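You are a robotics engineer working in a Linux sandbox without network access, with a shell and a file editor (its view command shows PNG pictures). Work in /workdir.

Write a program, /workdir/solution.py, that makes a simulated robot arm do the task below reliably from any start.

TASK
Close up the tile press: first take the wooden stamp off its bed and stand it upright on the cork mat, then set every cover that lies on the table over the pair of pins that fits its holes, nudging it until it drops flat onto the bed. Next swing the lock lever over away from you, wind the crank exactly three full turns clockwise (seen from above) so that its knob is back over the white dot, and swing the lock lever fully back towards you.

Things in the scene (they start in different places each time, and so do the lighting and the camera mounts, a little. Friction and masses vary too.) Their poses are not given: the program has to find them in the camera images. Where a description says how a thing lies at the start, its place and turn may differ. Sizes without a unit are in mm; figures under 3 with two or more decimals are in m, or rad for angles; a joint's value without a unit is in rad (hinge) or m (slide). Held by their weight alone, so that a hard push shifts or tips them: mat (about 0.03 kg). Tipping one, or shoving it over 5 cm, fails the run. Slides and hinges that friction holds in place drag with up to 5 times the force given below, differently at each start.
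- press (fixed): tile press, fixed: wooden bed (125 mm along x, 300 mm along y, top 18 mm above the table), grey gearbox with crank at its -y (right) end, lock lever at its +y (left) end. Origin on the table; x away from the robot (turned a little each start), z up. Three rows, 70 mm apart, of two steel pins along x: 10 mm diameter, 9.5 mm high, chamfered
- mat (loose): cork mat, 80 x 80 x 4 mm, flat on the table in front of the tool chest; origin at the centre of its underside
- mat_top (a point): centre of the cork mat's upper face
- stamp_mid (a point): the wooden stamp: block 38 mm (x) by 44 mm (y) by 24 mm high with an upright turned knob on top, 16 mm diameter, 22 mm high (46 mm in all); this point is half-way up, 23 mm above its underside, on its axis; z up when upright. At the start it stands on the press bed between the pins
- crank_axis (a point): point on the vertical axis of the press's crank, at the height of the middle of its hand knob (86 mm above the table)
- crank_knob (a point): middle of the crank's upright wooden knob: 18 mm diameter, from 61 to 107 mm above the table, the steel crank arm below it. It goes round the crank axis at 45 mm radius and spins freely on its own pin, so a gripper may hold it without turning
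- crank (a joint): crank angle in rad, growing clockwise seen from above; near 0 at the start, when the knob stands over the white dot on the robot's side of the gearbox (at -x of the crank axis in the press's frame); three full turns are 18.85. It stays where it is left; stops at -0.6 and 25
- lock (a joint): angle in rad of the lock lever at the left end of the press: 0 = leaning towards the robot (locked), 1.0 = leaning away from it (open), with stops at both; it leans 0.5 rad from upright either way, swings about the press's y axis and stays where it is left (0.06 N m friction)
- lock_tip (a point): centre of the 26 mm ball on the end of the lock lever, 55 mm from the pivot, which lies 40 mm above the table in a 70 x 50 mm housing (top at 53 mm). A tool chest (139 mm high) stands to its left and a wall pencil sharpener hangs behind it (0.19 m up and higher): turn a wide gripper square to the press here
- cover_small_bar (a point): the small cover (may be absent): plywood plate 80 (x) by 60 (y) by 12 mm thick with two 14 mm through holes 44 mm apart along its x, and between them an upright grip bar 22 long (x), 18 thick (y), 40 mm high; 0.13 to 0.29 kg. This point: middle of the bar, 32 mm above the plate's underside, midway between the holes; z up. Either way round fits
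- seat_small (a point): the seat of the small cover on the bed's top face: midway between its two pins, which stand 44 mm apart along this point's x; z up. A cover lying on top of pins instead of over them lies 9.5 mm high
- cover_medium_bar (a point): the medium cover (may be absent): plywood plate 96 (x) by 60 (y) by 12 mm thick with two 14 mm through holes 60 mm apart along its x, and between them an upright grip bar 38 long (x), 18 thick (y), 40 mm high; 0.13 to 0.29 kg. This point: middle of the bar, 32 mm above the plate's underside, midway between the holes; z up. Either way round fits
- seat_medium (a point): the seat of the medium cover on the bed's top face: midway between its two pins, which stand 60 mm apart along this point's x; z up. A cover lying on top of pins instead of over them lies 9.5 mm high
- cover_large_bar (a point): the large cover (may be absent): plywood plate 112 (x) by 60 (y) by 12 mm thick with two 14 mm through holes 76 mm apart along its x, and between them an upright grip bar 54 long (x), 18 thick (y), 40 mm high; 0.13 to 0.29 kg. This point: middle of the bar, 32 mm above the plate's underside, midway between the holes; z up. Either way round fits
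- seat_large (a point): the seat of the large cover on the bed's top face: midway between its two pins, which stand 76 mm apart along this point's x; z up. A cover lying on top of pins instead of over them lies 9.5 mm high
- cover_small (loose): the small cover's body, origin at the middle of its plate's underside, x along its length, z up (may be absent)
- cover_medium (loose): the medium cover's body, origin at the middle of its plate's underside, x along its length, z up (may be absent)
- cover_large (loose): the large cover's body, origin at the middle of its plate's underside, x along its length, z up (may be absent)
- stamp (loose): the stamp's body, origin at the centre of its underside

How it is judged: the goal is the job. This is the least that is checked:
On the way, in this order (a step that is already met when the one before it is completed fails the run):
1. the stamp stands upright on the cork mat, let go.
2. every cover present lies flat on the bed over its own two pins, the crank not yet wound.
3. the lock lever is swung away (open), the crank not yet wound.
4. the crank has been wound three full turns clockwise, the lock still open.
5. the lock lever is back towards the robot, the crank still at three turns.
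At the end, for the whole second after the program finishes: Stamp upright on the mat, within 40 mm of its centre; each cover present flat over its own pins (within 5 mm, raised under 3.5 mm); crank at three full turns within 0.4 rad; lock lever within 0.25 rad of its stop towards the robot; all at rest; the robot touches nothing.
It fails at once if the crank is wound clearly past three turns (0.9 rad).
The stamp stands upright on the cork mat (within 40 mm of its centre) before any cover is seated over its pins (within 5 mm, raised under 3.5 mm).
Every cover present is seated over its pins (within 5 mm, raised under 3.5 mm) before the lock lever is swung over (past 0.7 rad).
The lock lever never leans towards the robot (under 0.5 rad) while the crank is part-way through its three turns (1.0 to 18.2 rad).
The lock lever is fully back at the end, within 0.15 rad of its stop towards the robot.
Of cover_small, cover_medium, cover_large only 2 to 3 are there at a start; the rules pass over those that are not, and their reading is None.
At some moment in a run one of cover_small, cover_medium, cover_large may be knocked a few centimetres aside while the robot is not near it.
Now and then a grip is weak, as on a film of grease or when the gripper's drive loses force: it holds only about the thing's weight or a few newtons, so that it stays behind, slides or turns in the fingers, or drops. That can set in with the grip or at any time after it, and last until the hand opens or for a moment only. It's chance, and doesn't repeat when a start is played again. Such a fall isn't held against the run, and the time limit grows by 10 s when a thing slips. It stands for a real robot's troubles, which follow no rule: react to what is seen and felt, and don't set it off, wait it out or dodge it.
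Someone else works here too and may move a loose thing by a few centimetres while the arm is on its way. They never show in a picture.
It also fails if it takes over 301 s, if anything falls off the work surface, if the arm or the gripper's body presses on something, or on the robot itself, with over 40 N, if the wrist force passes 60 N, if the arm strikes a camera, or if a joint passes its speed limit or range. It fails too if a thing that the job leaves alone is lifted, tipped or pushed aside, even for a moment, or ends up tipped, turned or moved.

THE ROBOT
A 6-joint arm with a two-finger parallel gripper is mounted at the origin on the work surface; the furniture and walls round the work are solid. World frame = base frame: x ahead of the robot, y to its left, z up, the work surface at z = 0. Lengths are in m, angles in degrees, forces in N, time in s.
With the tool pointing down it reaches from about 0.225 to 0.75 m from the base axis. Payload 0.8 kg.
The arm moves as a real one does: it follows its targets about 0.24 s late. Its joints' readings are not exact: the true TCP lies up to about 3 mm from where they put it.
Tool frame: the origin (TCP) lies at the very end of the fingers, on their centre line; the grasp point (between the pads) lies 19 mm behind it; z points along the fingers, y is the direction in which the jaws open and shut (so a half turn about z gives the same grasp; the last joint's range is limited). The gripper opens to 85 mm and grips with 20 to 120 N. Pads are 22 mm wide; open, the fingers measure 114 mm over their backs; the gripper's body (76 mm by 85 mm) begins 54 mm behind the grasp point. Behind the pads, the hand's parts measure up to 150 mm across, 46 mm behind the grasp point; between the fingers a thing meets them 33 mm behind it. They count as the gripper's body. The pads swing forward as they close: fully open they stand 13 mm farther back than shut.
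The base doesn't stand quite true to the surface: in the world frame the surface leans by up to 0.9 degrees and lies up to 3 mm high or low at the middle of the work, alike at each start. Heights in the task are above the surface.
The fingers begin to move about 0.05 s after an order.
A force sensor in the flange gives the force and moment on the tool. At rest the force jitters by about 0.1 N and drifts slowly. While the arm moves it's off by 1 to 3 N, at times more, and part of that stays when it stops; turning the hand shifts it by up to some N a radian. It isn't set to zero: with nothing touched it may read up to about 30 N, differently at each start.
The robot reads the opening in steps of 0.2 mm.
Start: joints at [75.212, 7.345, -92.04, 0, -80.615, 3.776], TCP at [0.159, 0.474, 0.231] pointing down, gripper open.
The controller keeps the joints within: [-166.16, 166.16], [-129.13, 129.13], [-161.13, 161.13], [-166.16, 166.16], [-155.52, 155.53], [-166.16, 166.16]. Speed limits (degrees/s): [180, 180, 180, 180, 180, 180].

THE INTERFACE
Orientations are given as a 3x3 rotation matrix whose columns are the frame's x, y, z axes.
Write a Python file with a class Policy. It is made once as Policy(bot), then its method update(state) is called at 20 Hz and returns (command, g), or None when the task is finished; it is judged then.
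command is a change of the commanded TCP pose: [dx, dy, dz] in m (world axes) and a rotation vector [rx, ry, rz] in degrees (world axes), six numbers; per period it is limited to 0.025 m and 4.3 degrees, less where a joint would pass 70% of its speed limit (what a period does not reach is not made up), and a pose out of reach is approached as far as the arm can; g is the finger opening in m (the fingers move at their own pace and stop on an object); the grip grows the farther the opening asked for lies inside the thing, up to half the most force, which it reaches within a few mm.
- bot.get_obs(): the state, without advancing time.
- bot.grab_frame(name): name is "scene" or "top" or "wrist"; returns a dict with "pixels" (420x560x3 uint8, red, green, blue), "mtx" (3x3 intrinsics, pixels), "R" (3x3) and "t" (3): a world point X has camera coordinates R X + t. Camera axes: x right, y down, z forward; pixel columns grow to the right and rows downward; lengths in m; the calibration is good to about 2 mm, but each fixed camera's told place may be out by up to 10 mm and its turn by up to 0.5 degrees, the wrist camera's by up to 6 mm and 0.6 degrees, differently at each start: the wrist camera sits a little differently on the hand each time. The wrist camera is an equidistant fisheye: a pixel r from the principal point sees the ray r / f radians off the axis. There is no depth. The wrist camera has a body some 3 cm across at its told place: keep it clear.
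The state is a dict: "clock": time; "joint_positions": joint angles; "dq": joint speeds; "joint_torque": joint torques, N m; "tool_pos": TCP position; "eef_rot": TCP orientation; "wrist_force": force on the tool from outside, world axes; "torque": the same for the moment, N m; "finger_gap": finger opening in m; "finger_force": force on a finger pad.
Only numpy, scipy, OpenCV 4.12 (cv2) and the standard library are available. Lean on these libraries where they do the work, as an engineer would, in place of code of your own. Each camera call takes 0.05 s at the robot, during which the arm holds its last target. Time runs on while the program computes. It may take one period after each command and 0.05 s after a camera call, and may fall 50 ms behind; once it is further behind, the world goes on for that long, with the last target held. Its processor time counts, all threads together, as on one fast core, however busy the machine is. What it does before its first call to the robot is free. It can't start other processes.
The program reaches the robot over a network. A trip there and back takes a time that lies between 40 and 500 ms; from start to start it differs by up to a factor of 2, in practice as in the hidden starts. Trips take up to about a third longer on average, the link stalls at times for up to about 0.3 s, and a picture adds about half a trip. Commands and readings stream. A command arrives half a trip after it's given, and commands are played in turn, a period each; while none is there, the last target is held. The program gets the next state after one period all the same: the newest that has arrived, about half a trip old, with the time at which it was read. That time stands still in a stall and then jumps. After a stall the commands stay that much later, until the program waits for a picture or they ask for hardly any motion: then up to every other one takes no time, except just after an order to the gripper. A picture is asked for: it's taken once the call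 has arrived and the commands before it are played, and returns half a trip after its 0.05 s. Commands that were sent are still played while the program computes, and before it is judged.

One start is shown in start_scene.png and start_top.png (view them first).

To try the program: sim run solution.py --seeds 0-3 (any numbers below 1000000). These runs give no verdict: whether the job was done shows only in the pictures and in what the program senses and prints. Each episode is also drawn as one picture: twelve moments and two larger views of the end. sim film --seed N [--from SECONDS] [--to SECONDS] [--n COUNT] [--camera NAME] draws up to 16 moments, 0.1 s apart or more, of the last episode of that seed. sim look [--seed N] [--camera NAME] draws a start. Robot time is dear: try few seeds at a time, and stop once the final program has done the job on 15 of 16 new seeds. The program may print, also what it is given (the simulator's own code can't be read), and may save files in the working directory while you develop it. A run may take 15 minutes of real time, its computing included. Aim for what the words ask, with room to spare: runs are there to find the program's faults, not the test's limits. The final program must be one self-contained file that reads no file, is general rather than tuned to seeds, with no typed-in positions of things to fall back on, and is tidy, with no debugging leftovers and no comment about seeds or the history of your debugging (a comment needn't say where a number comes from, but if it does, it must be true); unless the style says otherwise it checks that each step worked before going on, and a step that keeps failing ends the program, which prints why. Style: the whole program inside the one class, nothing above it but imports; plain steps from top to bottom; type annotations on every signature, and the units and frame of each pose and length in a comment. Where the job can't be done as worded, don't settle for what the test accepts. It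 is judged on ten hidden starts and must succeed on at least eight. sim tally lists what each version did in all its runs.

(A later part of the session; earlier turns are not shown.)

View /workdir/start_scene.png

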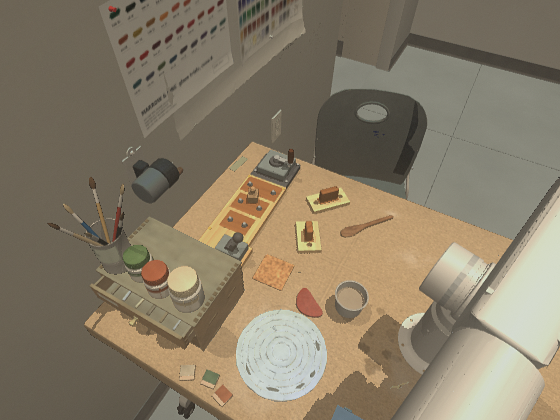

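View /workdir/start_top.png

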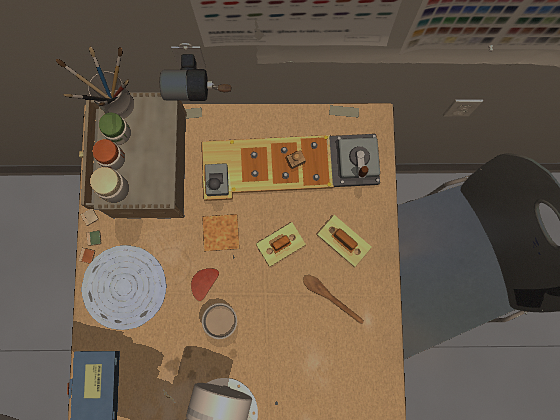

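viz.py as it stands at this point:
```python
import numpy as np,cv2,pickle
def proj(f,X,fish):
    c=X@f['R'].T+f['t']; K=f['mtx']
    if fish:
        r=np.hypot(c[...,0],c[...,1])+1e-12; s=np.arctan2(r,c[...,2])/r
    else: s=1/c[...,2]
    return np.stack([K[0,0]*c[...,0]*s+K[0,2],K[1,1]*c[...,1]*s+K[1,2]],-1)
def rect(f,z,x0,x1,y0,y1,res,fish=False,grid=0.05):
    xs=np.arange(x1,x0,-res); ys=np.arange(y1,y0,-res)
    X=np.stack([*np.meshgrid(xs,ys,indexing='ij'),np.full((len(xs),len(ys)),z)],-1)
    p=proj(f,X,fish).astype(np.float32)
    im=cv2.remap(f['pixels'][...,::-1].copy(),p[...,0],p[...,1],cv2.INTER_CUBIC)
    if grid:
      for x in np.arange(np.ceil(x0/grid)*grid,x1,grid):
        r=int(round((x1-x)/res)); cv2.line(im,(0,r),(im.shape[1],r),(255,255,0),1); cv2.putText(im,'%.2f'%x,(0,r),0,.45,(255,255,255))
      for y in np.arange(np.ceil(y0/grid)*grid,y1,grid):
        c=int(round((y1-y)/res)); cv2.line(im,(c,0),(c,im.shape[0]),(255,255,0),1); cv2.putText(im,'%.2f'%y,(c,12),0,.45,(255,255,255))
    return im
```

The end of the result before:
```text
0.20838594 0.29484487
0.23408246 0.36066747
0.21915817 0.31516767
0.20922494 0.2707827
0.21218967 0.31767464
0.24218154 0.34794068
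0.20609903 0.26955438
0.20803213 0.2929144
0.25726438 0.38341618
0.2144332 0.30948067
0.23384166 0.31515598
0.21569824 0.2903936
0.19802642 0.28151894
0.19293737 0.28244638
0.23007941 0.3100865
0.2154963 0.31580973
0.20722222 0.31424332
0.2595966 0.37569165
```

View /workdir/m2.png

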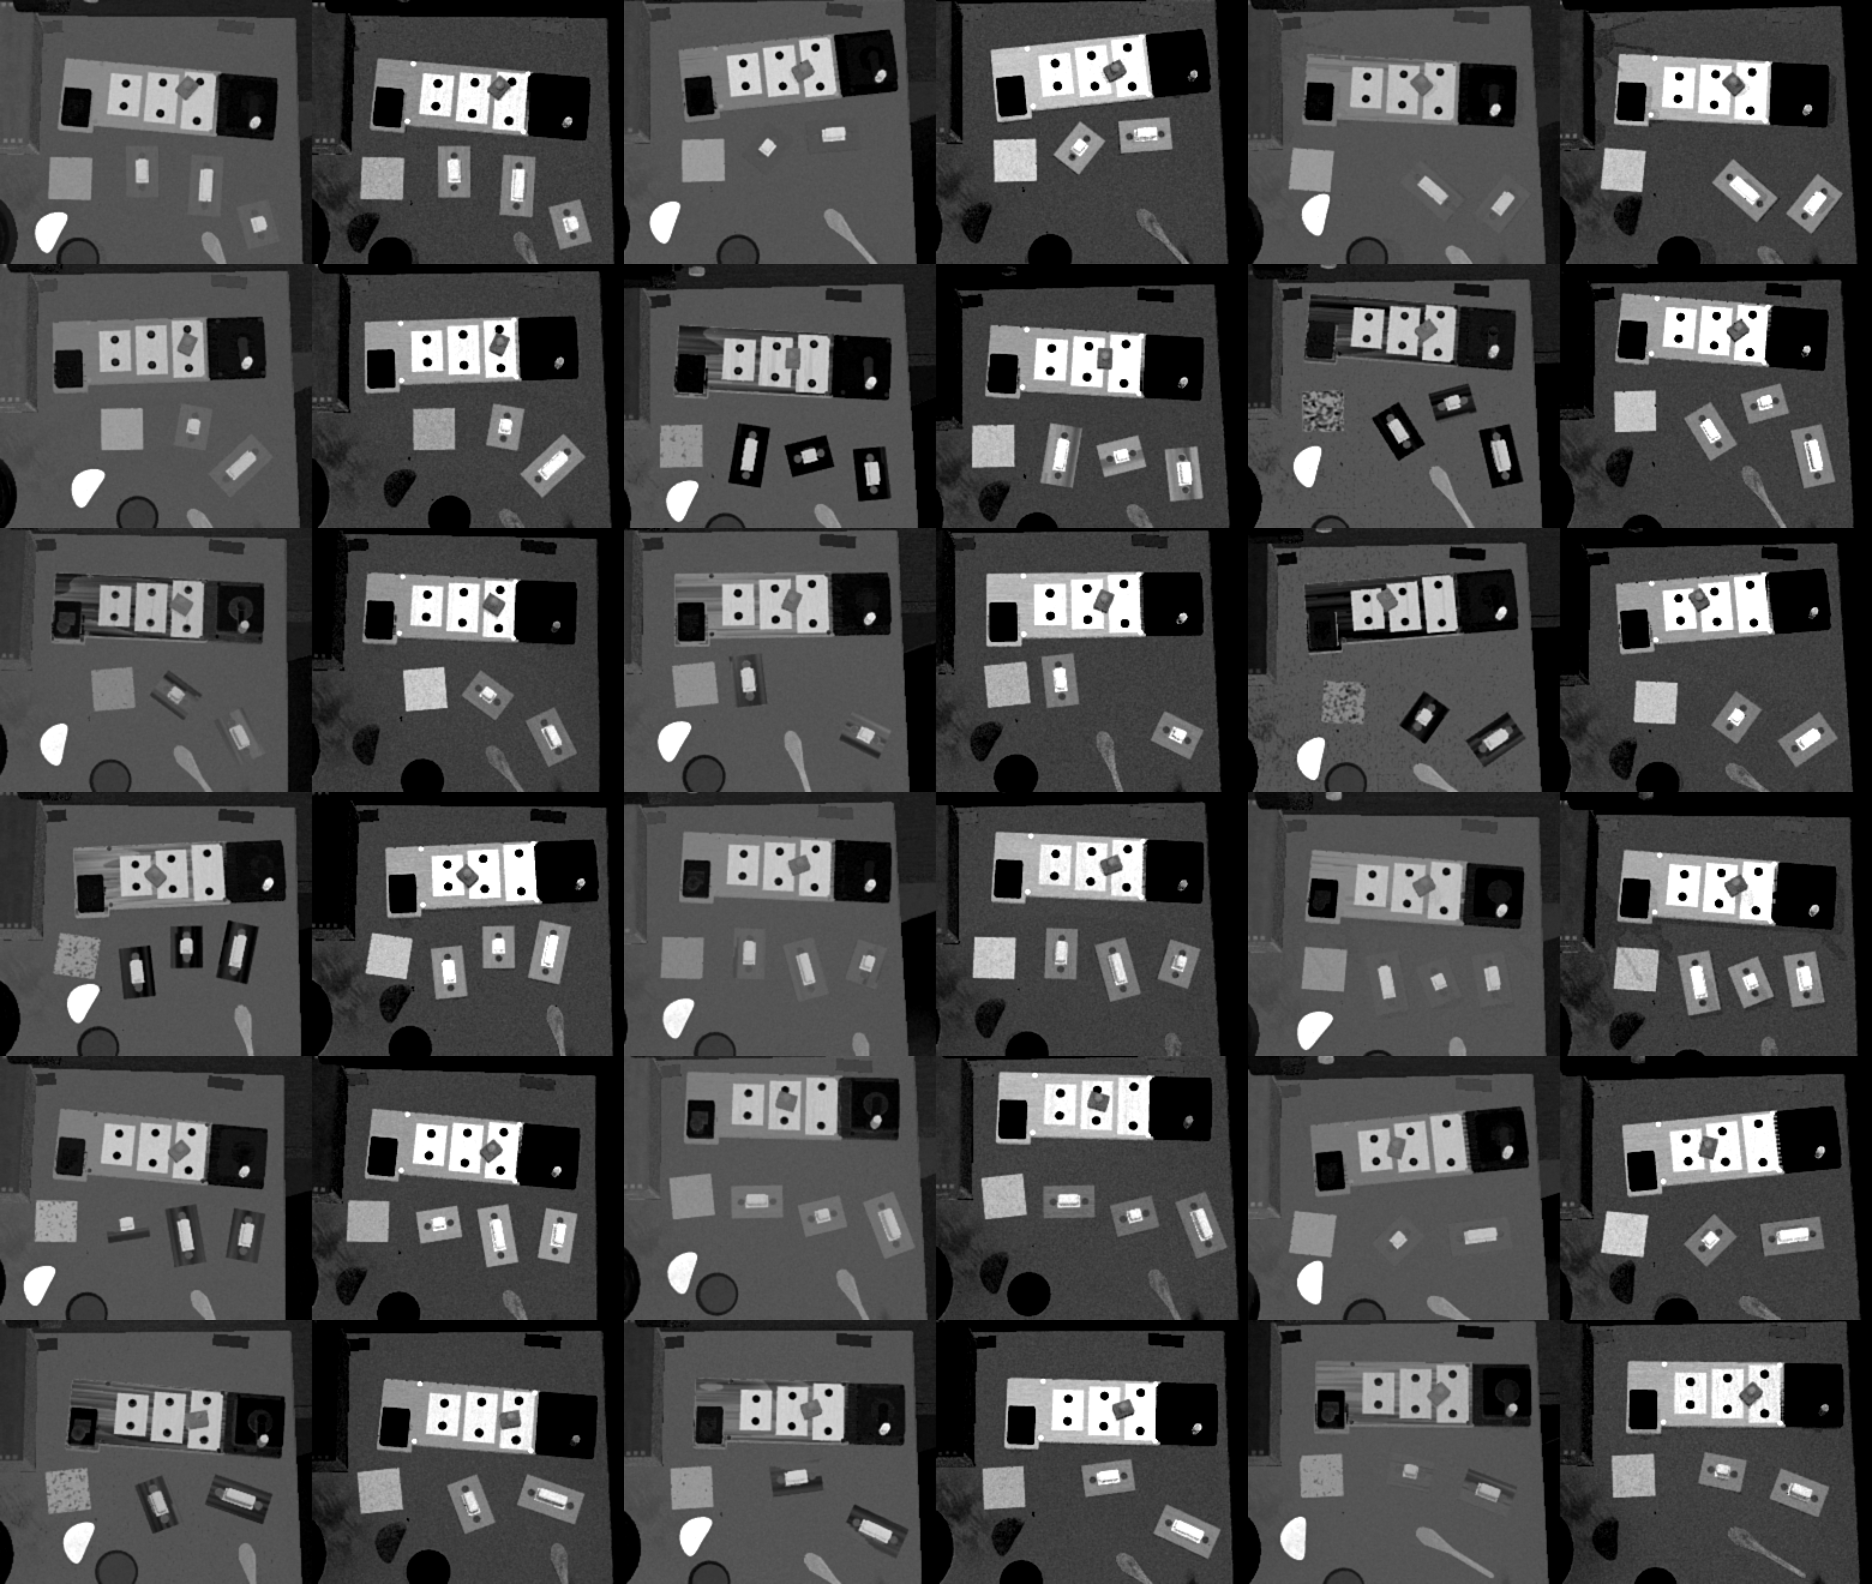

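```bash
cd /workdir; python3 -c "
from viz import *
fr,log=pickle.load(open('data/hover2.pkl','rb'))
f3,_=pickle.load(open('data/hover3.pkl','rb'))
def z(f,x,y,w=140): return cv2.resize(f['pixels'][y:y+w,x:x+w,::-1],(560,560),interpolation=cv2.INTER_CUBIC)
cv2.imwrite('m.png',np.vstack([np.hstack([z(fr[6],270,60),z(fr[7],220,200),z(fr[9],160,60)]),np.hstack([z(f3[14],140,0,200),z(fr[11],130,140),z(f3[10],160,100)])]))
cv2.imwrite('m2.png',np.hstack([cv2.resize(fr[0]['pixels'][:200,130:530,::-1],None,fx=2.4,fy=2.4),cv2.resize(fr[1]['pixels'][90:290,60:360,::-1],None,fx=2.4,fy=2.4)]))
t=np.array([l[0]['clock'] for l in log]);p=np.array([l[0]['tool_pos'] for l in log]);c=np.array([l[1] for l in log])
for i in range(0,110,3): print(i,t[i],c[i].round(4),p[i].round(4),log[i][0]['wrist_force'].round(1))
"
```

View /workdir/m.png

View /workdir/m2.png

```text
0 0.0 [0.1591 0.474  0.2311] [0.1591 0.474  0.2311] [  1.7 -11.8  -5.2]
3 0.9833 [0.1603 0.4706 0.2311] [0.1591 0.474  0.2311] [  1.5 -11.7  -5.4]
6 1.1333 [0.1638 0.4607 0.231 ] [0.1591 0.474  0.2311] [  1.6 -11.9  -5.2]
9 1.2833 [0.1694 0.4452 0.231 ] [0.1596 0.4726 0.2315] [  1.8 -11.   -4.9]
12 1.425 [0.1768 0.4247 0.2309] [0.1617 0.4664 0.2313] [  2.3 -10.6  -5.6]
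15 1.575 [0.1858 0.4    0.2309] [0.1661 0.4546 0.2314] [  1.6 -10.6  -6. ]
18 1.725 [0.196  0.3716 0.2308] [0.1724 0.4377 0.2315] [  1.1 -11.3  -5.3]
21 1.8667 [0.2072 0.3405 0.2308] [0.1799 0.4175 0.2315] [  1.1 -10.9  -3.8]
24 2.025 [0.2192 0.3072 0.2307] [0.1897 0.3916 0.2316] [  1.3 -11.5  -5.5]
27 2.175 [0.2317 0.2724 0.2306] [0.2001 0.3636 0.2316] [  1.8 -10.6  -5.5]
30 2.325 [0.2445 0.237  0.2305] [0.2116 0.3324 0.2316] [  0.8 -11.7  -5.1]
33 2.475 [0.2573 0.2016 0.2305] [0.2238 0.2991 0.2316] [  0.6 -11.8  -5.7]
36 2.625 [0.2698 0.1669 0.2304] [0.2365 0.2645 0.2314] [ -0.2 -11.2  -4.5]
39 2.775 [0.2818 0.1336 0.2303] [0.2493 0.2294 0.2313] [ -1.  -11.9  -4.5]
42 2.9333 [0.2931 0.1024 0.2302] [0.2626 0.1925 0.231 ] [ -1.4 -11.9  -4.1]
45 3.075 [0.3033 0.0741 0.2302] [0.2742 0.1604 0.2309] [ -1.4 -12.4  -5.6]
48 3.225 [0.3122 0.0493 0.2301] [0.2858 0.1279 0.2307] [ -0.3 -11.6  -6. ]
51 3.375 [0.3196 0.0288 0.2301] [0.2964 0.0976 0.2306] [ -1.6 -12.   -5.6]
54 3.5167 [0.3252 0.0133 0.23  ] [0.3044 0.0713 0.2301] [ -2.7 -11.5  -5.2]
57 3.675 [0.3288 0.0034 0.23  ] [0.3131 0.0463 0.23  ] [ -2.4 -11.8  -6. ]
60 3.825 [ 0.33 -0.    0.23] [0.3197 0.027  0.23  ] [ -1.8 -11.8  -6.1]
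63 3.975 [ 0.3378 -0.0078  0.2175] [0.3246 0.0129 0.2299] [ -3.  -11.5  -6. ]
66 4.1167 [ 0.355 -0.025  0.19 ] [0.3279 0.005  0.23  ] [ -1.9 -11.6  -4.8]
69 4.275 [ 0.3722 -0.0422  0.1625] [ 0.3335 -0.0017  0.2252] [ -2.5 -10.9  -4.8]
72 4.425 [ 0.38 -0.05  0.15] [ 0.3458 -0.0132  0.2083] [ -2.6 -12.6  -4. ]
75 4.575 [ 0.38 -0.05  0.15] [ 0.3612 -0.0287  0.1837] [ -1.1 -11.6  -4.1]
78 4.7167 [ 0.38 -0.05  0.15] [ 0.3716 -0.041   0.1632] [ -1.9 -11.7  -5.7]
81 4.875 [ 0.38 -0.05  0.15] [ 0.3771 -0.0472  0.1539] [ -1.9 -11.7  -4.8]
84 5.025 [ 0.38 -0.05  0.15] [ 0.3793 -0.049   0.1518] [ -2.3 -11.6  -5. ]
87 5.1667 [ 0.38 -0.05  0.15] [ 0.3799 -0.0495  0.151 ] [ -2.4 -11.   -4.8]
90 5.6417 [ 0.38 -0.05  0.15] [ 0.3801 -0.05    0.1503] [ -2.3 -11.2  -4.9]
93 5.7833 [ 0.38   -0.0611  0.15  ] [ 0.38   -0.05    0.1503] [ -2.3 -11.3  -4.7]
96 5.9417 [ 0.38   -0.0889  0.15  ] [ 0.38   -0.0502  0.1502] [ -2.8 -10.9  -4.4]
99 6.0917 [ 0.38  -0.125  0.15 ] [ 0.3801 -0.0556  0.1503] [ -2.1 -10.3  -5.4]
102 6.25 [ 0.38   -0.1611  0.15  ] [ 0.3805 -0.0747  0.1503] [ -2.4 -10.1  -4.8]
105 6.3917 [ 0.38   -0.1889  0.15  ] [ 0.3809 -0.1019  0.1504] [ -2.9 -10.3  -4.8]
108 6.55 [ 0.38 -0.2   0.15] [ 0.3812 -0.1375  0.1504] [ -2.1 -10.3  -4.8]
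```

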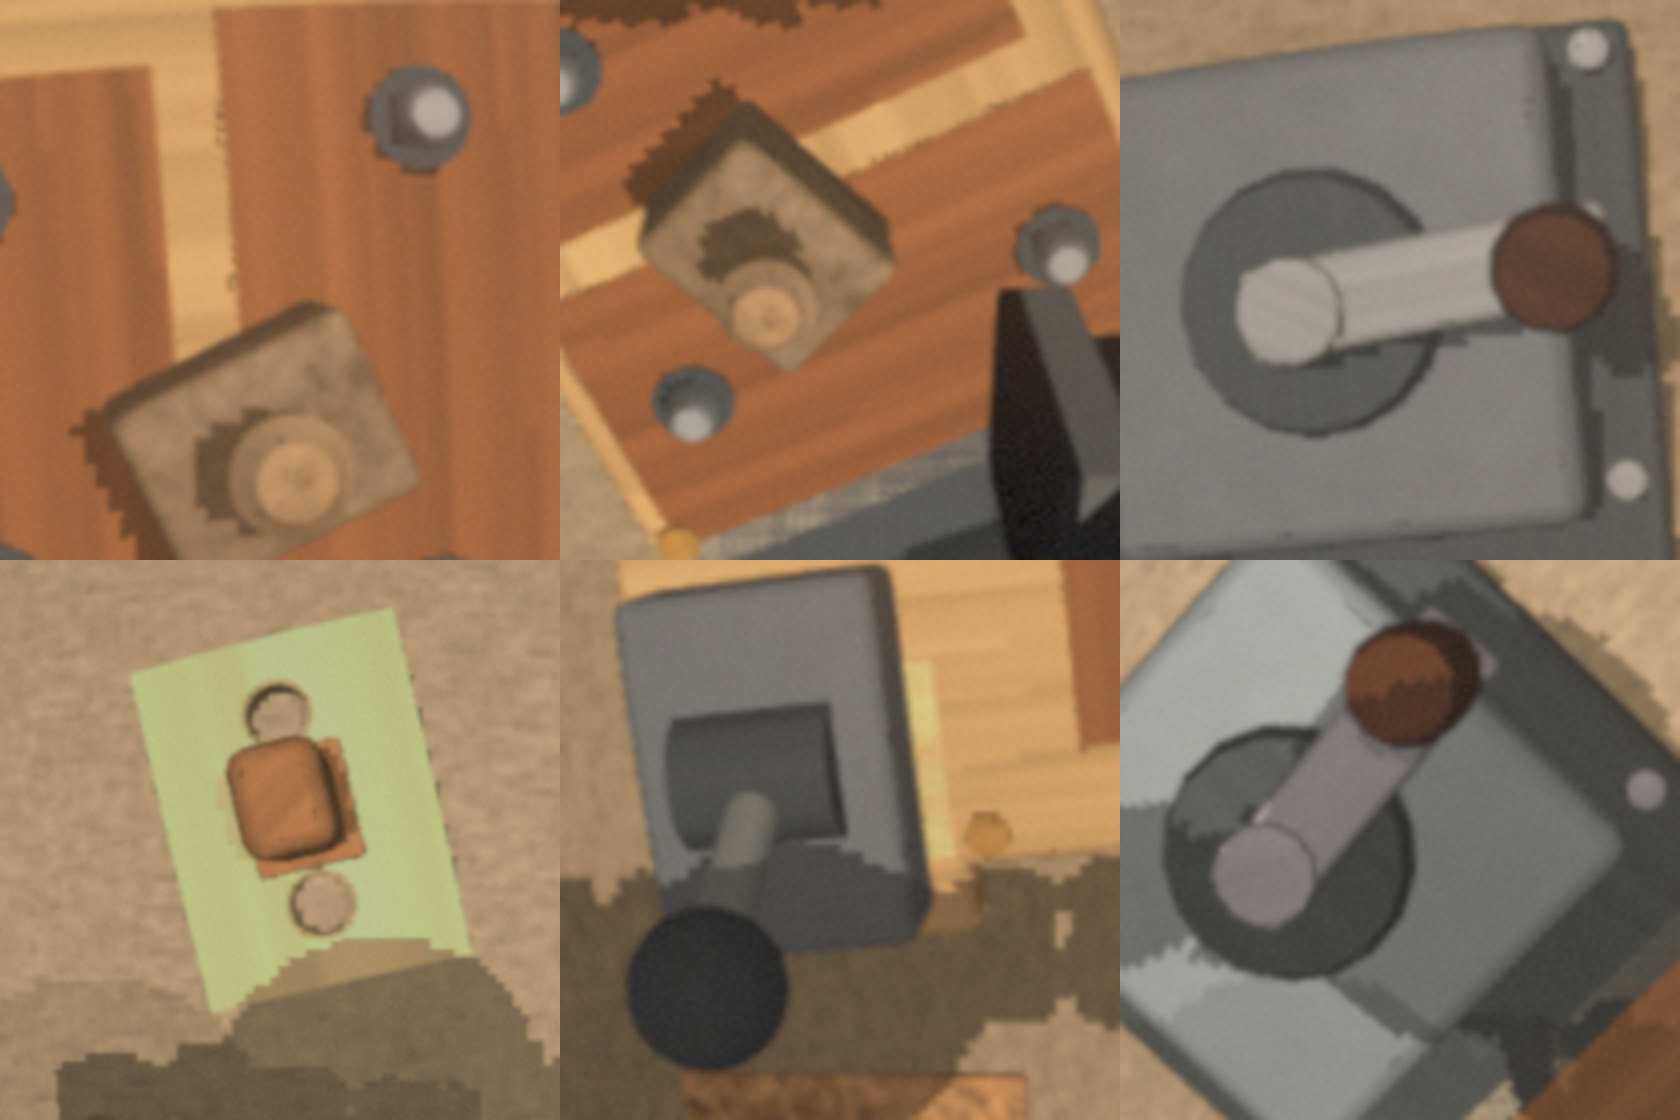

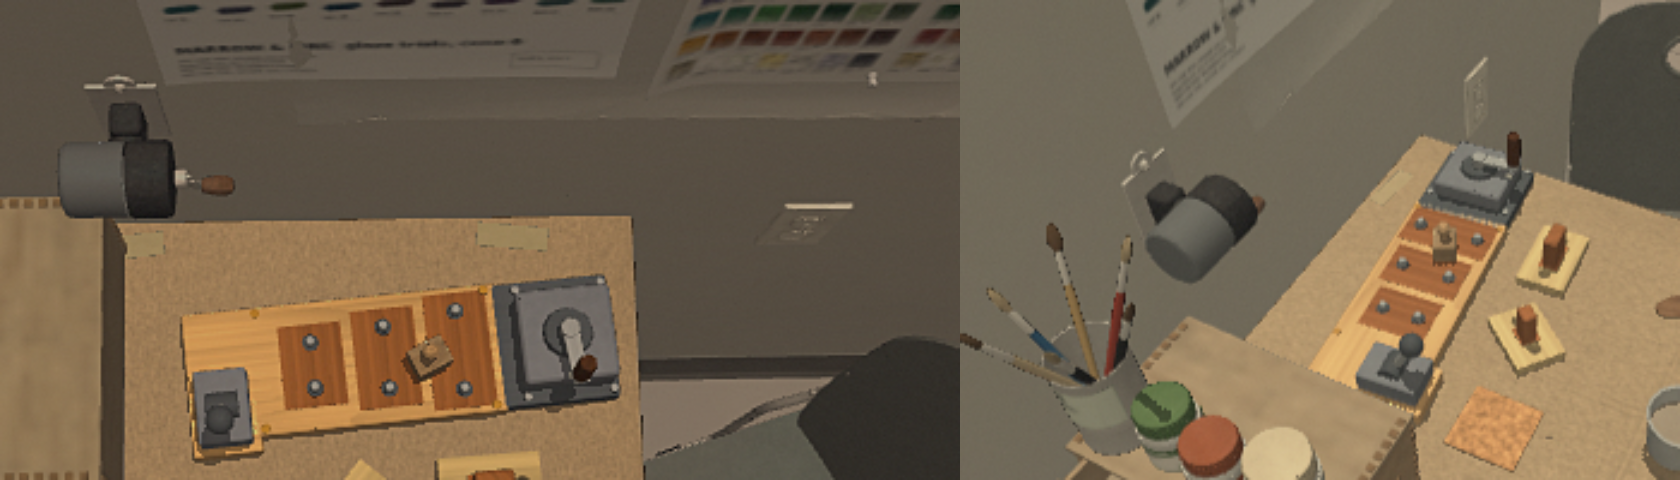

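```bash
cd /workdir; cat > cal.py <<'E'
from viz import *
from scipy.optimize import least_squares
from scipy.spatial.transform import Rotation as Rot
np.set_printoptions(precision=4,suppress=True,linewidth=150)
fr,log=pickle.load(open('data/hover2.pkl','rb'))
def tri(obs,fish=False):
    r=least_squares(lambda X:np.concatenate([proj(f,X,fish)-u for f,u in obs]),[.55,-.1,.1]); return r.x,np.abs(r.fun).max()
T=lambda x,y:(fr[0],np.array([130+x/2.4,y/2.4])); S=lambda x,y:(fr[1],np.array([60+(x-960)/2.4,90+y/2.4]))
print('outlet',tri([T(852,206),S(1487,58)]),tri([T(786,206),S(1468,68)]))
print('handle',tri([T(228,184),S(1260,203)]),'sharp',tri([T(118,180),S(1200,228)]),'screw',tri([T(120,85),S(1146,163)]))
print('chest',tri([T(103,198),S(1190,318)]),'corner',tri([T(631,216),S(1422,137)]))
PIN=np.array([[s*h,y,0] for y,h in((.07,.022),(0,.03),(-.07,.038)) for s in(-1,1)])
def P(x): 
    M=np.eye(4);M[:3,:3]=Rot.from_rotvec(x[3:]).as_matrix();M[:3,3]=x[:3];return M
for k,x0 in ((2,[.555,-.142,.018,0,0,.07]),(3,[.555,-.14,.018,0,0,-.06])):
    fr,log=pickle.load(open(f'data/hover{k}.pkl','rb'))
    W=[f for f in fr[3:] if f['name']=='wrist']; obs=[]
    for i,f in enumerate(W):
        l=np.log(cv2.GaussianBlur(f['pixels'].astype(np.float32),(0,0),0.7)+2); a=l[...,0]-l[...,1];b=l[...,1]-l[...,2]
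        c=a+b
        lum=f['pixels'].max(-1)
        h,e=np.histogram(b[lum>70],200,(0,1)); h2,e2=np.histogram(a[lum>70],200,(0,1))
        n,lab,st,ce=cv2.connectedComponentsWithStats((c<0.55).astype(np.uint8))
        ok=[j for j in range(n) if 120<st[j,4]<900 and st[j,4]>.7*st[j,2]*st[j,3] and st[j,0]>0 and st[j,1]>0 and st[j,0]+st[j,2]<560]
        u=proj(f,PIN@P(x0)[:3,:3].T+x0[:3],True)
        m=0
        for j,uu in enumerate(u):
            if ok:
                d=np.linalg.norm(ce[ok]-uu,axis=1)
                if d.min()<28: obs.append((i,j,ce[ok][d.argmin()])); m+=1
        print(i,m,e2[h2.argmax()],e[h.argmax()],np.percentile(lum[380:,200:400],[50,99]))
    def cam(f,x):
        D=P(x); return dict(R=D[:3,:3]@f['R'],t=D[:3,:3]@f['t']+D[:3,3],mtx=f['mtx'])
    def res(x):
        M=P(x[6:]); return np.concatenate([proj(cam(W[i],x[:6]),M[:3,:3]@PIN[j]+M[:3,3],True)-u for i,j,u in obs]+[x[:3]/.004*.3,x[3:6]/.007*.3,[(x[8]-.018)/.003*.3]])
    r=least_squares(res,np.r_[np.zeros(6),x0],loss='soft_l1',f_scale=.5); print(r.x, np.median(abs(r.fun)))
    for (i,j,u),e in zip(obs,r.fun.reshape(-1)[:2*len(obs)].reshape(-1,2)): print(i,j,e.round(1),end='; ')
    M=P(r.x[6:]);
    out=[]
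    for i,z in ((2,0),(6,.043),(6,.089),(9,.07)):
        f=cam(W[i],r.x[:6]); f['t']=f['R']@M[:3,3]+f['t'];f['R']=f['R']@M[:3,:3];f['pixels']=W[i]['pixels']
        out.append(rect(f,z,-.1,.08,-.25,.22,.0005,True,0.02))
    cv2.imwrite(f'm{k}.png',np.vstack(out))
cv2.imwrite('m.png',np.hstack([cv2.imread('m2.png'),cv2.imread('m3.png')]))
E
python3 cal.py
```

View /workdir/m.png

```text
outlet (array([ 0.7078, -0.604 , -0.0162]), np.float64(1.3543143943846871)) (array([ 0.6991, -0.5292,  0.0151]), np.float64(1.9435233702700998))
handle (array([ 0.66  , -0.0106,  0.2011]), np.float64(0.4524040693515303)) sharp (array([0.6503, 0.0741, 0.2458]), np.float64(1.5621214509413903)) screw (array([0.7072, 0.0641, 0.2919]), np.float64(0.13142946621334772))
chest (array([0.6712, 0.1034, 0.1421]), np.float64(0.679090377883341)) corner (array([ 0.6983, -0.3842, -0.0066]), np.float64(1.383252313982723))
0 2 0.19 0.295 [ 29. 162.]
1 2 0.19 0.29 [ 29. 154.]
2 6 0.19 0.29 [ 31. 167.]
3 6 0.19 0.29 [ 32. 174.]
4 5 0.19 0.29 [ 31. 149.]
5 6 0.19 0.295 [ 29. 162.]
6 3 0.19 0.29 [ 31. 206.]
7 3 0.19 0.29 [ 32.   212.01]
8 6 0.19 0.295 [ 30. 162.]
9 3 0.19 0.29 [ 30. 170.]
10 1 0.19 0.29 [28. 82.]
11 3 0.19 0.29 [ 28. 159.]
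12 2 0.19 0.29 [ 30. 162.]
[-0.0039  0.001   0.0008 -0.0051 -0.0017 -0.0032  0.5607 -0.1546  0.0176 -0.0046  0.0138  0.0889] 0.1697400366182933
0 2 [-0.2 -0.4]; 0 4 [-0.3 -0.1]; 1 0 [ 0.3 -0.1]; 1 2 [ 0.2 -0.2]; 2 0 [-0.2 -0.1]; 2 1 [-0.2 -0.2]; 2 2 [0. 0.]; 2 3 [ 0.  -0.1]; 2 4 [0.3 0.1]; 2 5 [ 0.2 -0.2]; 3 0 [-0.3  0.2]; 3 1 [-0.3  0. ]; 3 2 [0.2 0.4]; 3 3 [ 0.1 -0.1]; 3 4 [0.4 0.5]; 3 5 [ 0.5 -0.1]; 4 0 [-0.2 -0.2]; 4 1 [-0.  -0.1]; 4 2 [-0.   0.4]; 4 3 [0.1 0.1]; 4 4 [-0.   0.3]; 5 0 [0.  0.4]; 5 1 [0.1 0.2]; 5 2 [0.2 0.1]; 5 3 [-0.   0.2]; 5 4 [ 0.2 -0.1]; 5 5 [-0.2 -0.2]; 6 2 [ 0.  -0.2]; 6 4 [0.2 0.1]; 6 5 [-0.1 -0.3]; 7 3 [-0.3 -0.4]; 7 4 [-0.1  0.1]; 7 5 [-0.3 -0.1]; 8 0 [-0.2 -0.1]; 8 1 [-0.3 -0. ]; 8 2 [0. 0.]; 8 3 [-0.3 -0.1]; 8 4 [-0.2 -0. ]; 8 5 [-0.4 -0.2]; 9 0 [-0.2  0.5]; 9 1 [-0.2  0.5]; 9 3 [-0.   0.6]; 10 0 [0.3 0.5]; 11 0 [ 0.3 -0.2]; 11 2 [ 0.2 -0.2]; 11 4 [ 0.1 -0.3]; 12 2 [ 0.5 -0.3]; 12 4 [ 0.2 -0.4]; 0 2 0.165 0.265 [ 27. 174.]
1 3 0.165 0.265 [ 27. 167.]
2 6 0.165 0.265 [ 29. 179.]
3 6 0.165 0.265 [ 30. 186.]
4 6 0.165 0.265 [ 29. 160.]
5 6 0.165 0.265 [ 28. 182.]
6 3 0.165 0.265 [ 30. 185.]
7 2 0.165 0.265 [ 31. 201.]
8 6 0.165 0.265 [ 28. 177.]
9 4 0.165 0.265 [ 30. 198.]
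10 2 0.165 0.265 [29. 77.]
11 3 0.165 0.265 [ 29. 174.]
12 2 0.165 0.265 [ 27. 173.]
[ 0.0001 -0.0034  0.0034 -0.0055 -0.0013 -0.0056  0.5502 -0.1437  0.0156 -0.0046  0.0157 -0.0845] 0.16569886672264644
0 2 [-0.  -0.3]; 0 4 [-0.2 -0.1]; 1 0 [ 0.3 -0.1]; 1 2 [ 0.1 -0.3]; 1 4 [ 0.4 -0.3]; 2 0 [-0.3  0.1]; 2 1 [-0.1 -0.1]; 2 2 [-0.   0.1]; 2 3 [ 0.  -0.1]; 2 4 [0.3 0.1]; 2 5 [ 0.2 -0. ]; 3 0 [-0.3 -0. ]; 3 1 [-0.1 -0. ]; 3 2 [0.1 0.4]; 3 3 [ 0.1 -0. ]; 3 4 [0.3 0.5]; 3 5 [0.4 0.1]; 4 0 [-0.2 -0.2]; 4 1 [ 0. -0.]; 4 2 [-0.3  0.2]; 4 3 [0.1 0.1]; 4 4 [-0.2  0.4]; 4 5 [0.1 0.1]; 5 0 [-0.   0.3]; 5 1 [-0.1  0.1]; 5 2 [0.2 0.2]; 5 3 [-0.1  0.1]; 5 4 [ 0.4 -0. ]; 5 5 [ 0.1 -0. ]; 6 2 [ 0.  -0.3]; 6 4 [ 0.  -0.1]; 6 5 [ 0.1 -0.3]; 7 4 [-0.1 -0.1]; 7 5 [-0.3 -0.2]; 8 0 [-0.3 -0. ]; 8 1 [-0.3 -0.2]; 8 2 [-0.1  0.1]; 8 3 [-0.1 -0.1]; 8 4 [-0.2 -0.3]; 8 5 [-0.4 -0.1]; 9 0 [-0.3  0.5]; 9 1 [-0.2  0.5]; 9 2 [-0.2  0.2]; 9 3 [-0.1  0.5]; 10 0 [0.2 0.4]; 10 2 [0.4 0.4]; 11 0 [ 0.4 -0.2]; 11 2 [ 0.1 -0.2]; 11 4 [-0.1 -0.3]; 12 2 [ 0.4 -0.3]; 12 4 [ 0.1 -0.4];
```

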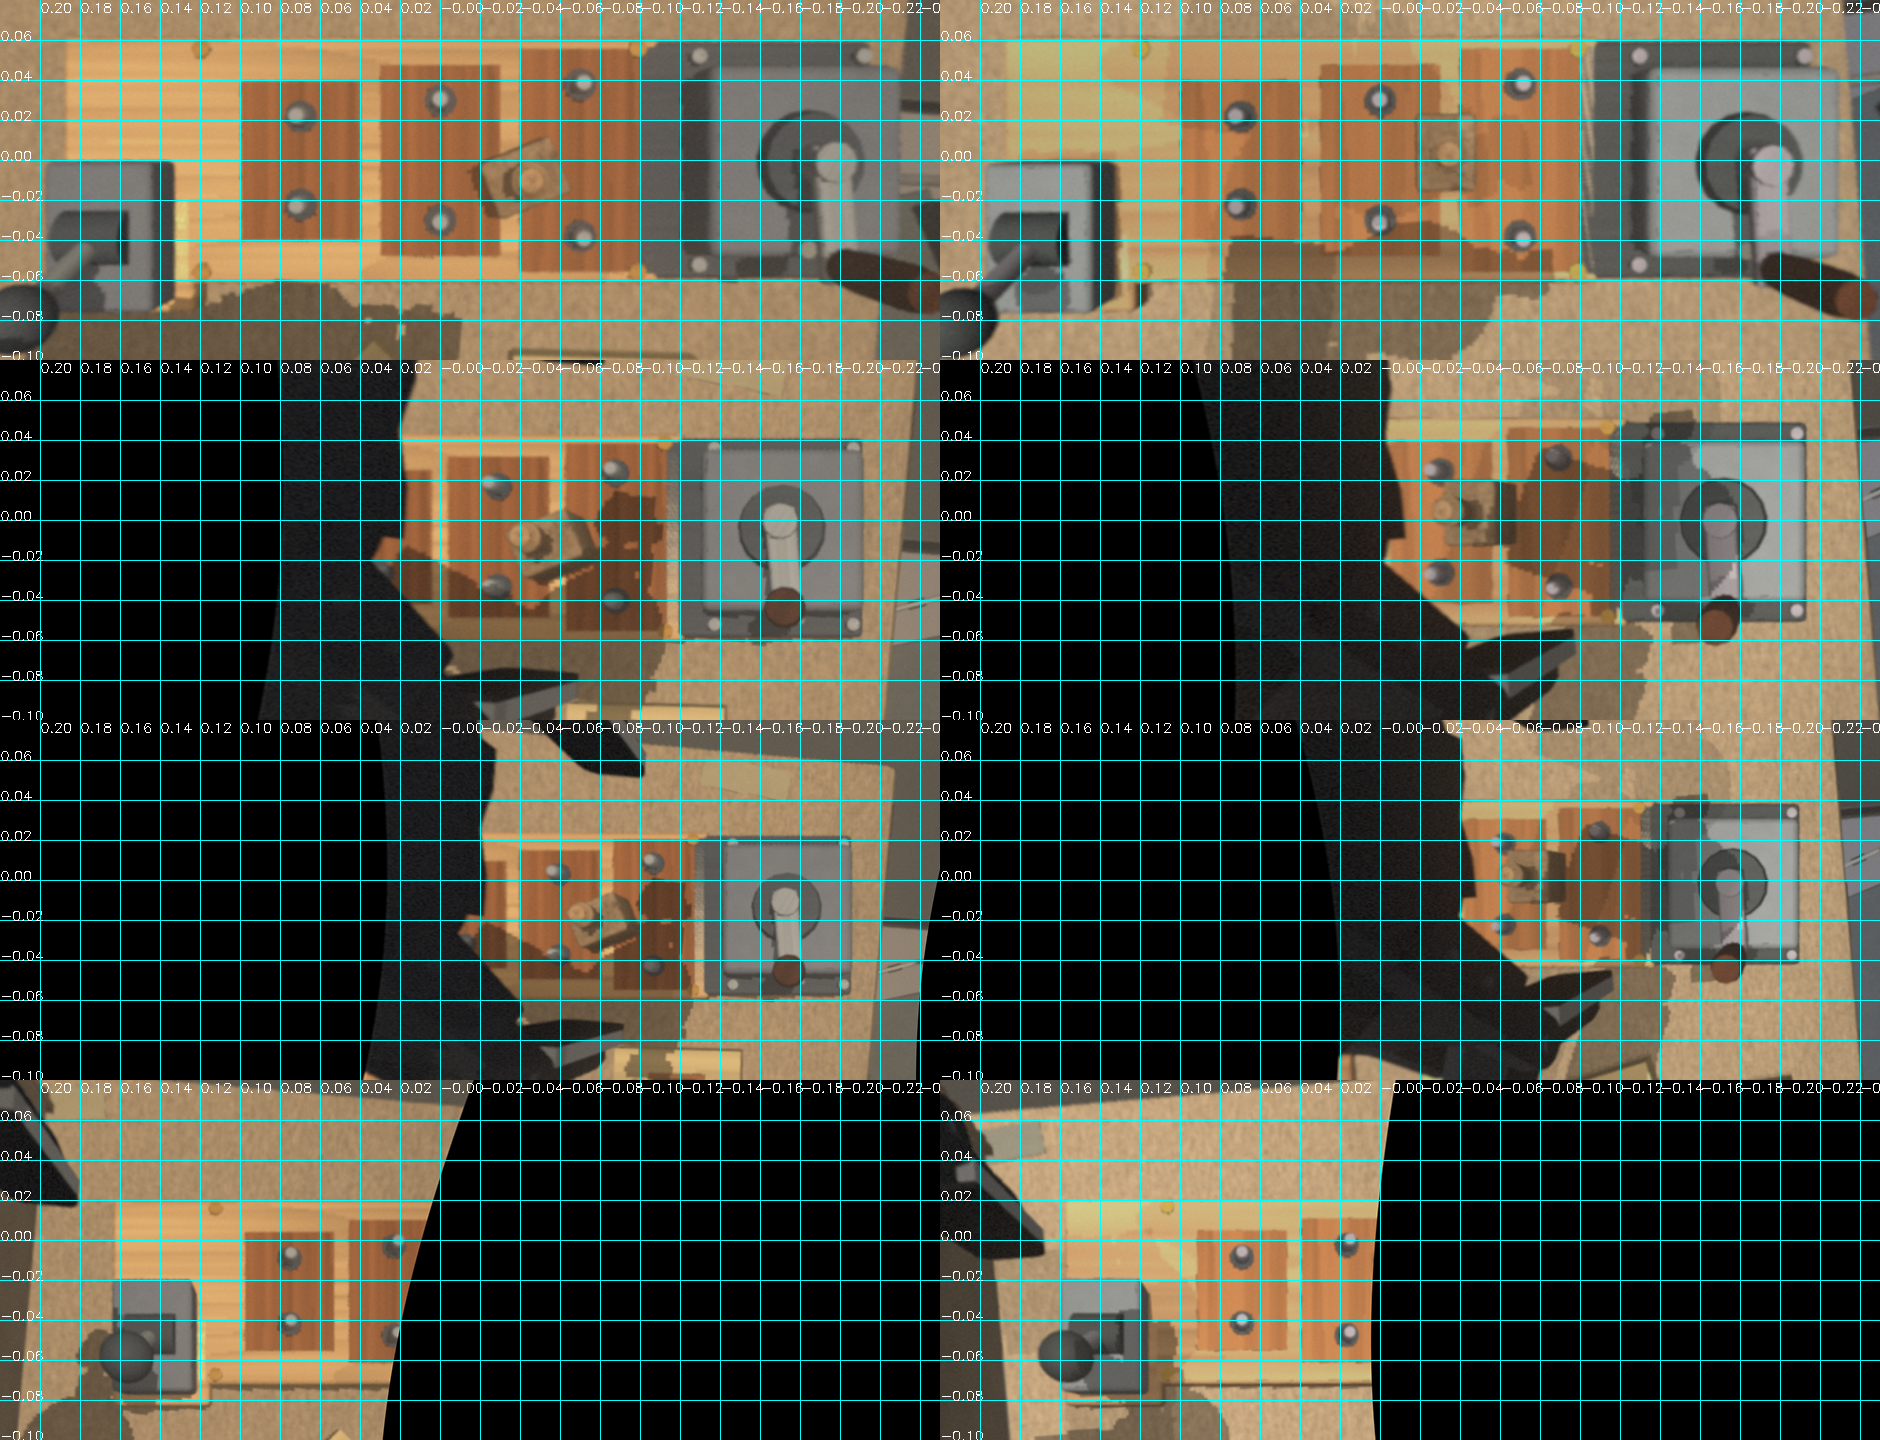

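```bash
cd /workdir; cat >> cal.py <<'E'
print()
from scipy.ndimage import map_coordinates as mc
for k,x in ((2,np.array([-0.0039,0.001,0.0008,-0.0051,-0.0017,-0.0032,0.5607,-0.1546,0.0176,-0.0046,0.0138,0.0889])),(3,np.array([0.0001,-0.0034,0.0034,-0.0055,-0.0013,-0.0056,0.5502,-0.1437,0.0156,-0.0046,0.0157,-0.0845]))):
    fr,log=pickle.load(open(f'data/hover{k}.pkl','rb')); W=[f for f in fr[3:] if f['name']=='wrist']; M=P(x[6:])@P([0,0,-.018,0,0,0]); V=[]
    for w in W:
        f=cam(w,x[:6]); f['t']=f['R']@M[:3,3]+f['t'];f['R']=f['R']@M[:3,:3];f['l']=np.log(cv2.GaussianBlur(w['pixels'].astype(np.float32).mean(-1),(0,0),.8)+2);f['pixels']=w['pixels'];V.append(f)
    from scipy.optimize import differential_evolution as de
    th=np.linspace(0,6.283,60); U=np.c_[np.cos(th),np.sin(th),0*th]
    def sc(q,vs,sph):
        s=0
        for i in vs:
            f=V[i]; u=U
            if sph:
                d=q[:3]+f['R'].T@f['t']; d/=np.linalg.norm(d); e=np.cross(d,[1,0,0]);e/=np.linalg.norm(e); u=U[:,:1]*e+U[:,1:2]*np.cross(d,e)
            g=lambda r:mc(f['l'],proj(f,q[:3]+u*r,True).T[::-1],order=1)
            s+=np.tanh((g(q[3]+.0006)-g(q[3]-.0006))/.3).mean()
        return -s/len(vs)
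    r=de(sc,[(-.01,.01),(-.16,-.14),(.04,.065),(.018,.026)],args=([2,6,7],0),seed=0,tol=1e-3);print('boss',r.x,r.fun)
    r=de(sc,[(-.07,-.05),(.145,.165),(.08,.1),(.011,.015)],args=([0,2,8,9,10],1),seed=0,tol=1e-3);print('ball',r.x,r.fun)
E
python3 cal.py | tail -4
cat > col.py <<'E'
from viz import *
import glob
from scipy.ndimage import gaussian_filter
fs=sorted(glob.glob('pics/look_*'),key=lambda s:int(s[10:-4])); fs=fs[:6]+fs[8:]
ims=[cv2.imread(i)[110:310,195:400,::-1] for i in fs]
for k in (2,3):
  fr,log=pickle.load(open(f'data/hover{k}.pkl','rb')); ims+=[fr[i]['pixels'][:270] for i in (3,5,9)]
out=[]
for im in ims:
  l=np.log(cv2.GaussianBlur(im.astype(np.float32),(0,0),0.7)+2)
  a=l[...,0]-l[...,1]; b=l[...,1]-l[...,2]; a=a-np.median(a); b=b-np.median(b)
  H=np.histogram2d(b.ravel(),a.ravel(),(300,300),((-.4,.6),(-.4,.6)))[0]
  g=cv2.applyColorMap(np.clip(np.log1p(gaussian_filter(H,1)*3)*70,0,255).astype(np.uint8)[::-1].copy(),cv2.COLORMAP_INFERNO)
  for t in range(0,300,30): g[t,::3]=150;g[::3,t]=150
  g[180]=200;g[:,120]=200
  out.append(g)
cv2.imwrite('m.png',np.vstack([np.hstack(out[i:i+6]) for i in range(0,24,6)]))
E
python3 col.py
```

View /workdir/m.png

```text
boss [-0.0002 -0.16    0.0586  0.0226] -0.17372559
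ball [-0.0586  0.1566  0.0886  0.0128] -0.6836024
boss [ 0.0004 -0.1589  0.0616  0.022 ] -0.2541002929210663
ball [-0.0585  0.157   0.0878  0.0125] -0.70325047
```

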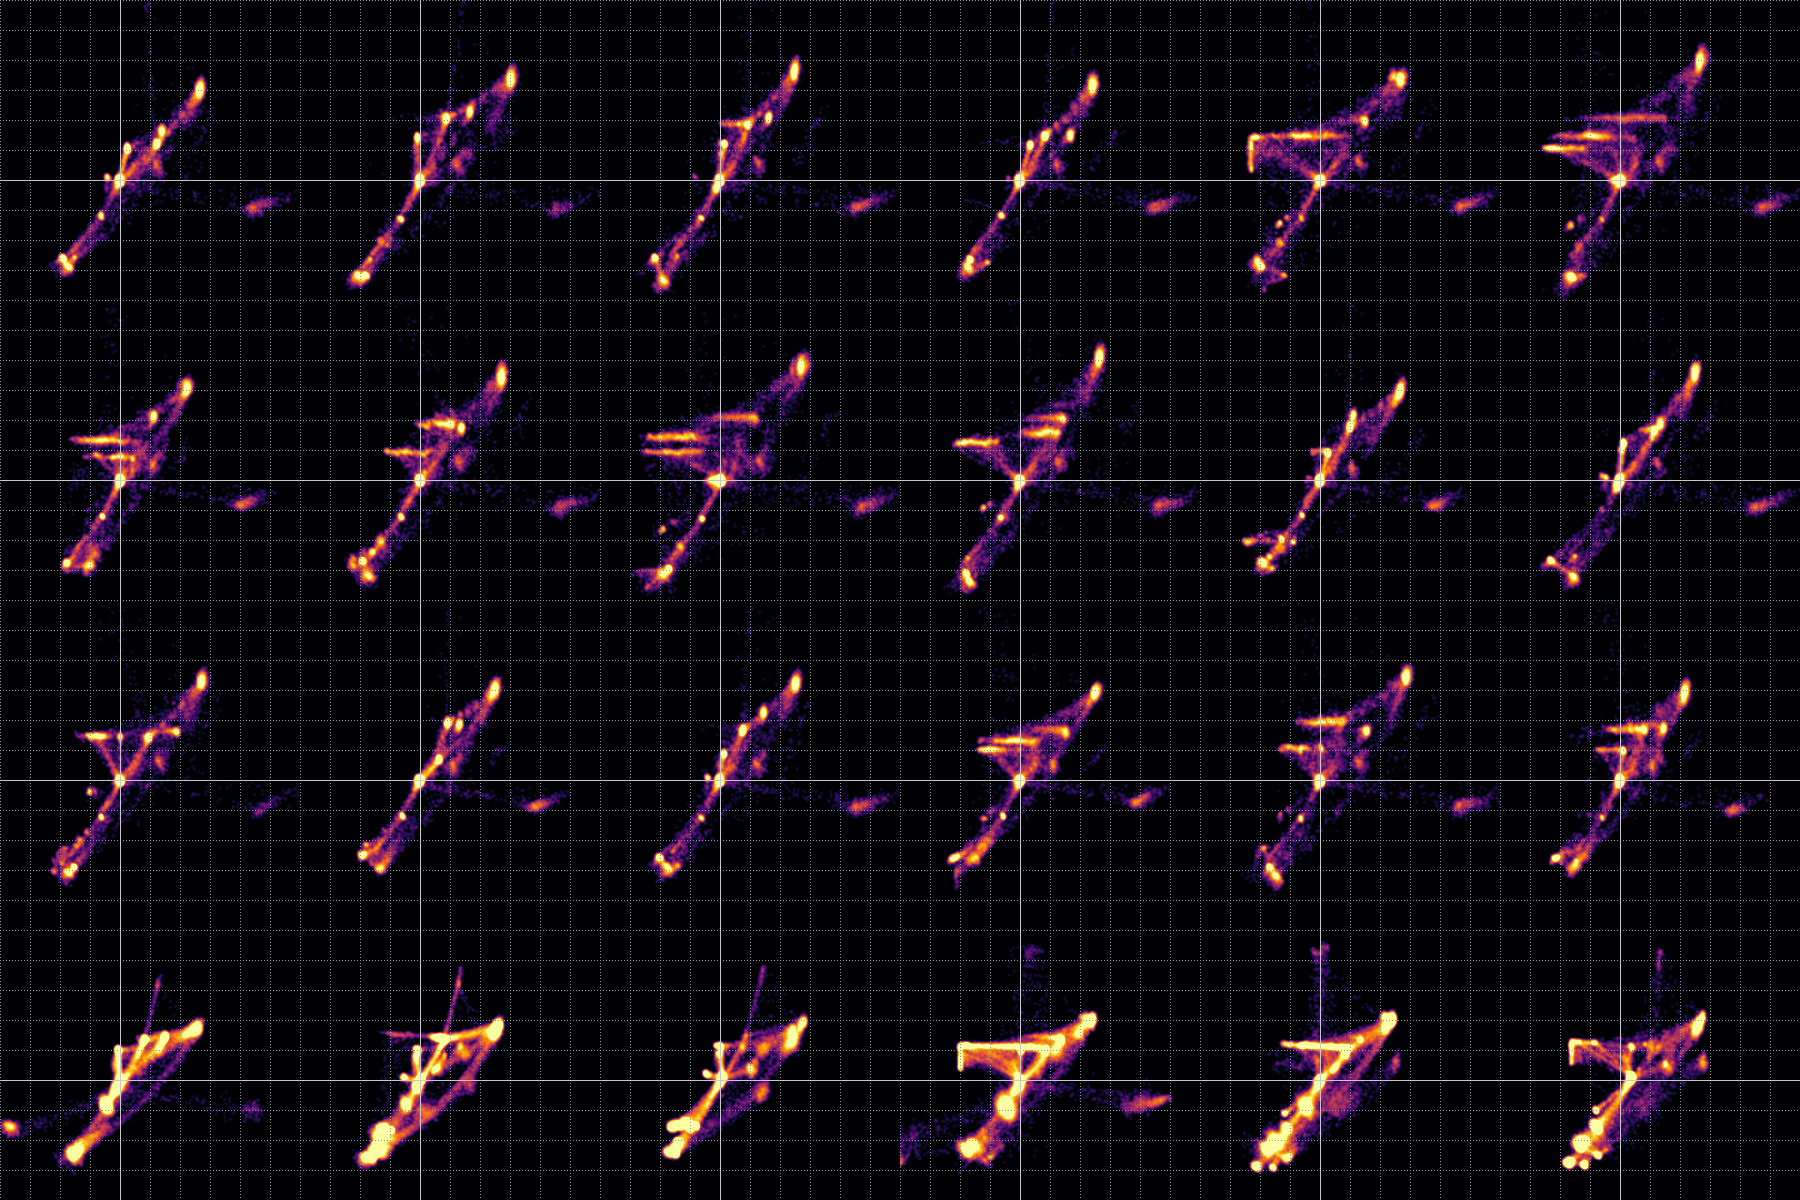

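```bash
cd /workdir; sed -i 's/(-.16,-.14),(.04,.065)/(-.18,-.16),(.035,.06)/' cal.py; cat >> cal.py <<'E'
    r=de(lambda *a:-1*-sc(*a) if 0 else sc2(*a) if 0 else sc(*a),[(-.01,.01),(-.18,-.16),(.035,.06),(.018,.026)],args=([6,7],0),seed=1,tol=1e-3);print('boss',r.x,r.fun)
E
python3 cal.py | tail -6
```

```text
boss [-0.0003 -0.1697  0.0426  0.0236] -0.49228358268737793
ball [-0.0586  0.1566  0.0886  0.0128] -0.6836024
boss [-0.0002 -0.1697  0.0426  0.0235] -0.5138152
boss [-0.0002 -0.1697  0.0429  0.0235] -0.6777821
ball [-0.0585  0.157   0.0878  0.0125] -0.70325047
boss [ 0.     -0.1696  0.0416  0.0235] -0.7132620811462402
```

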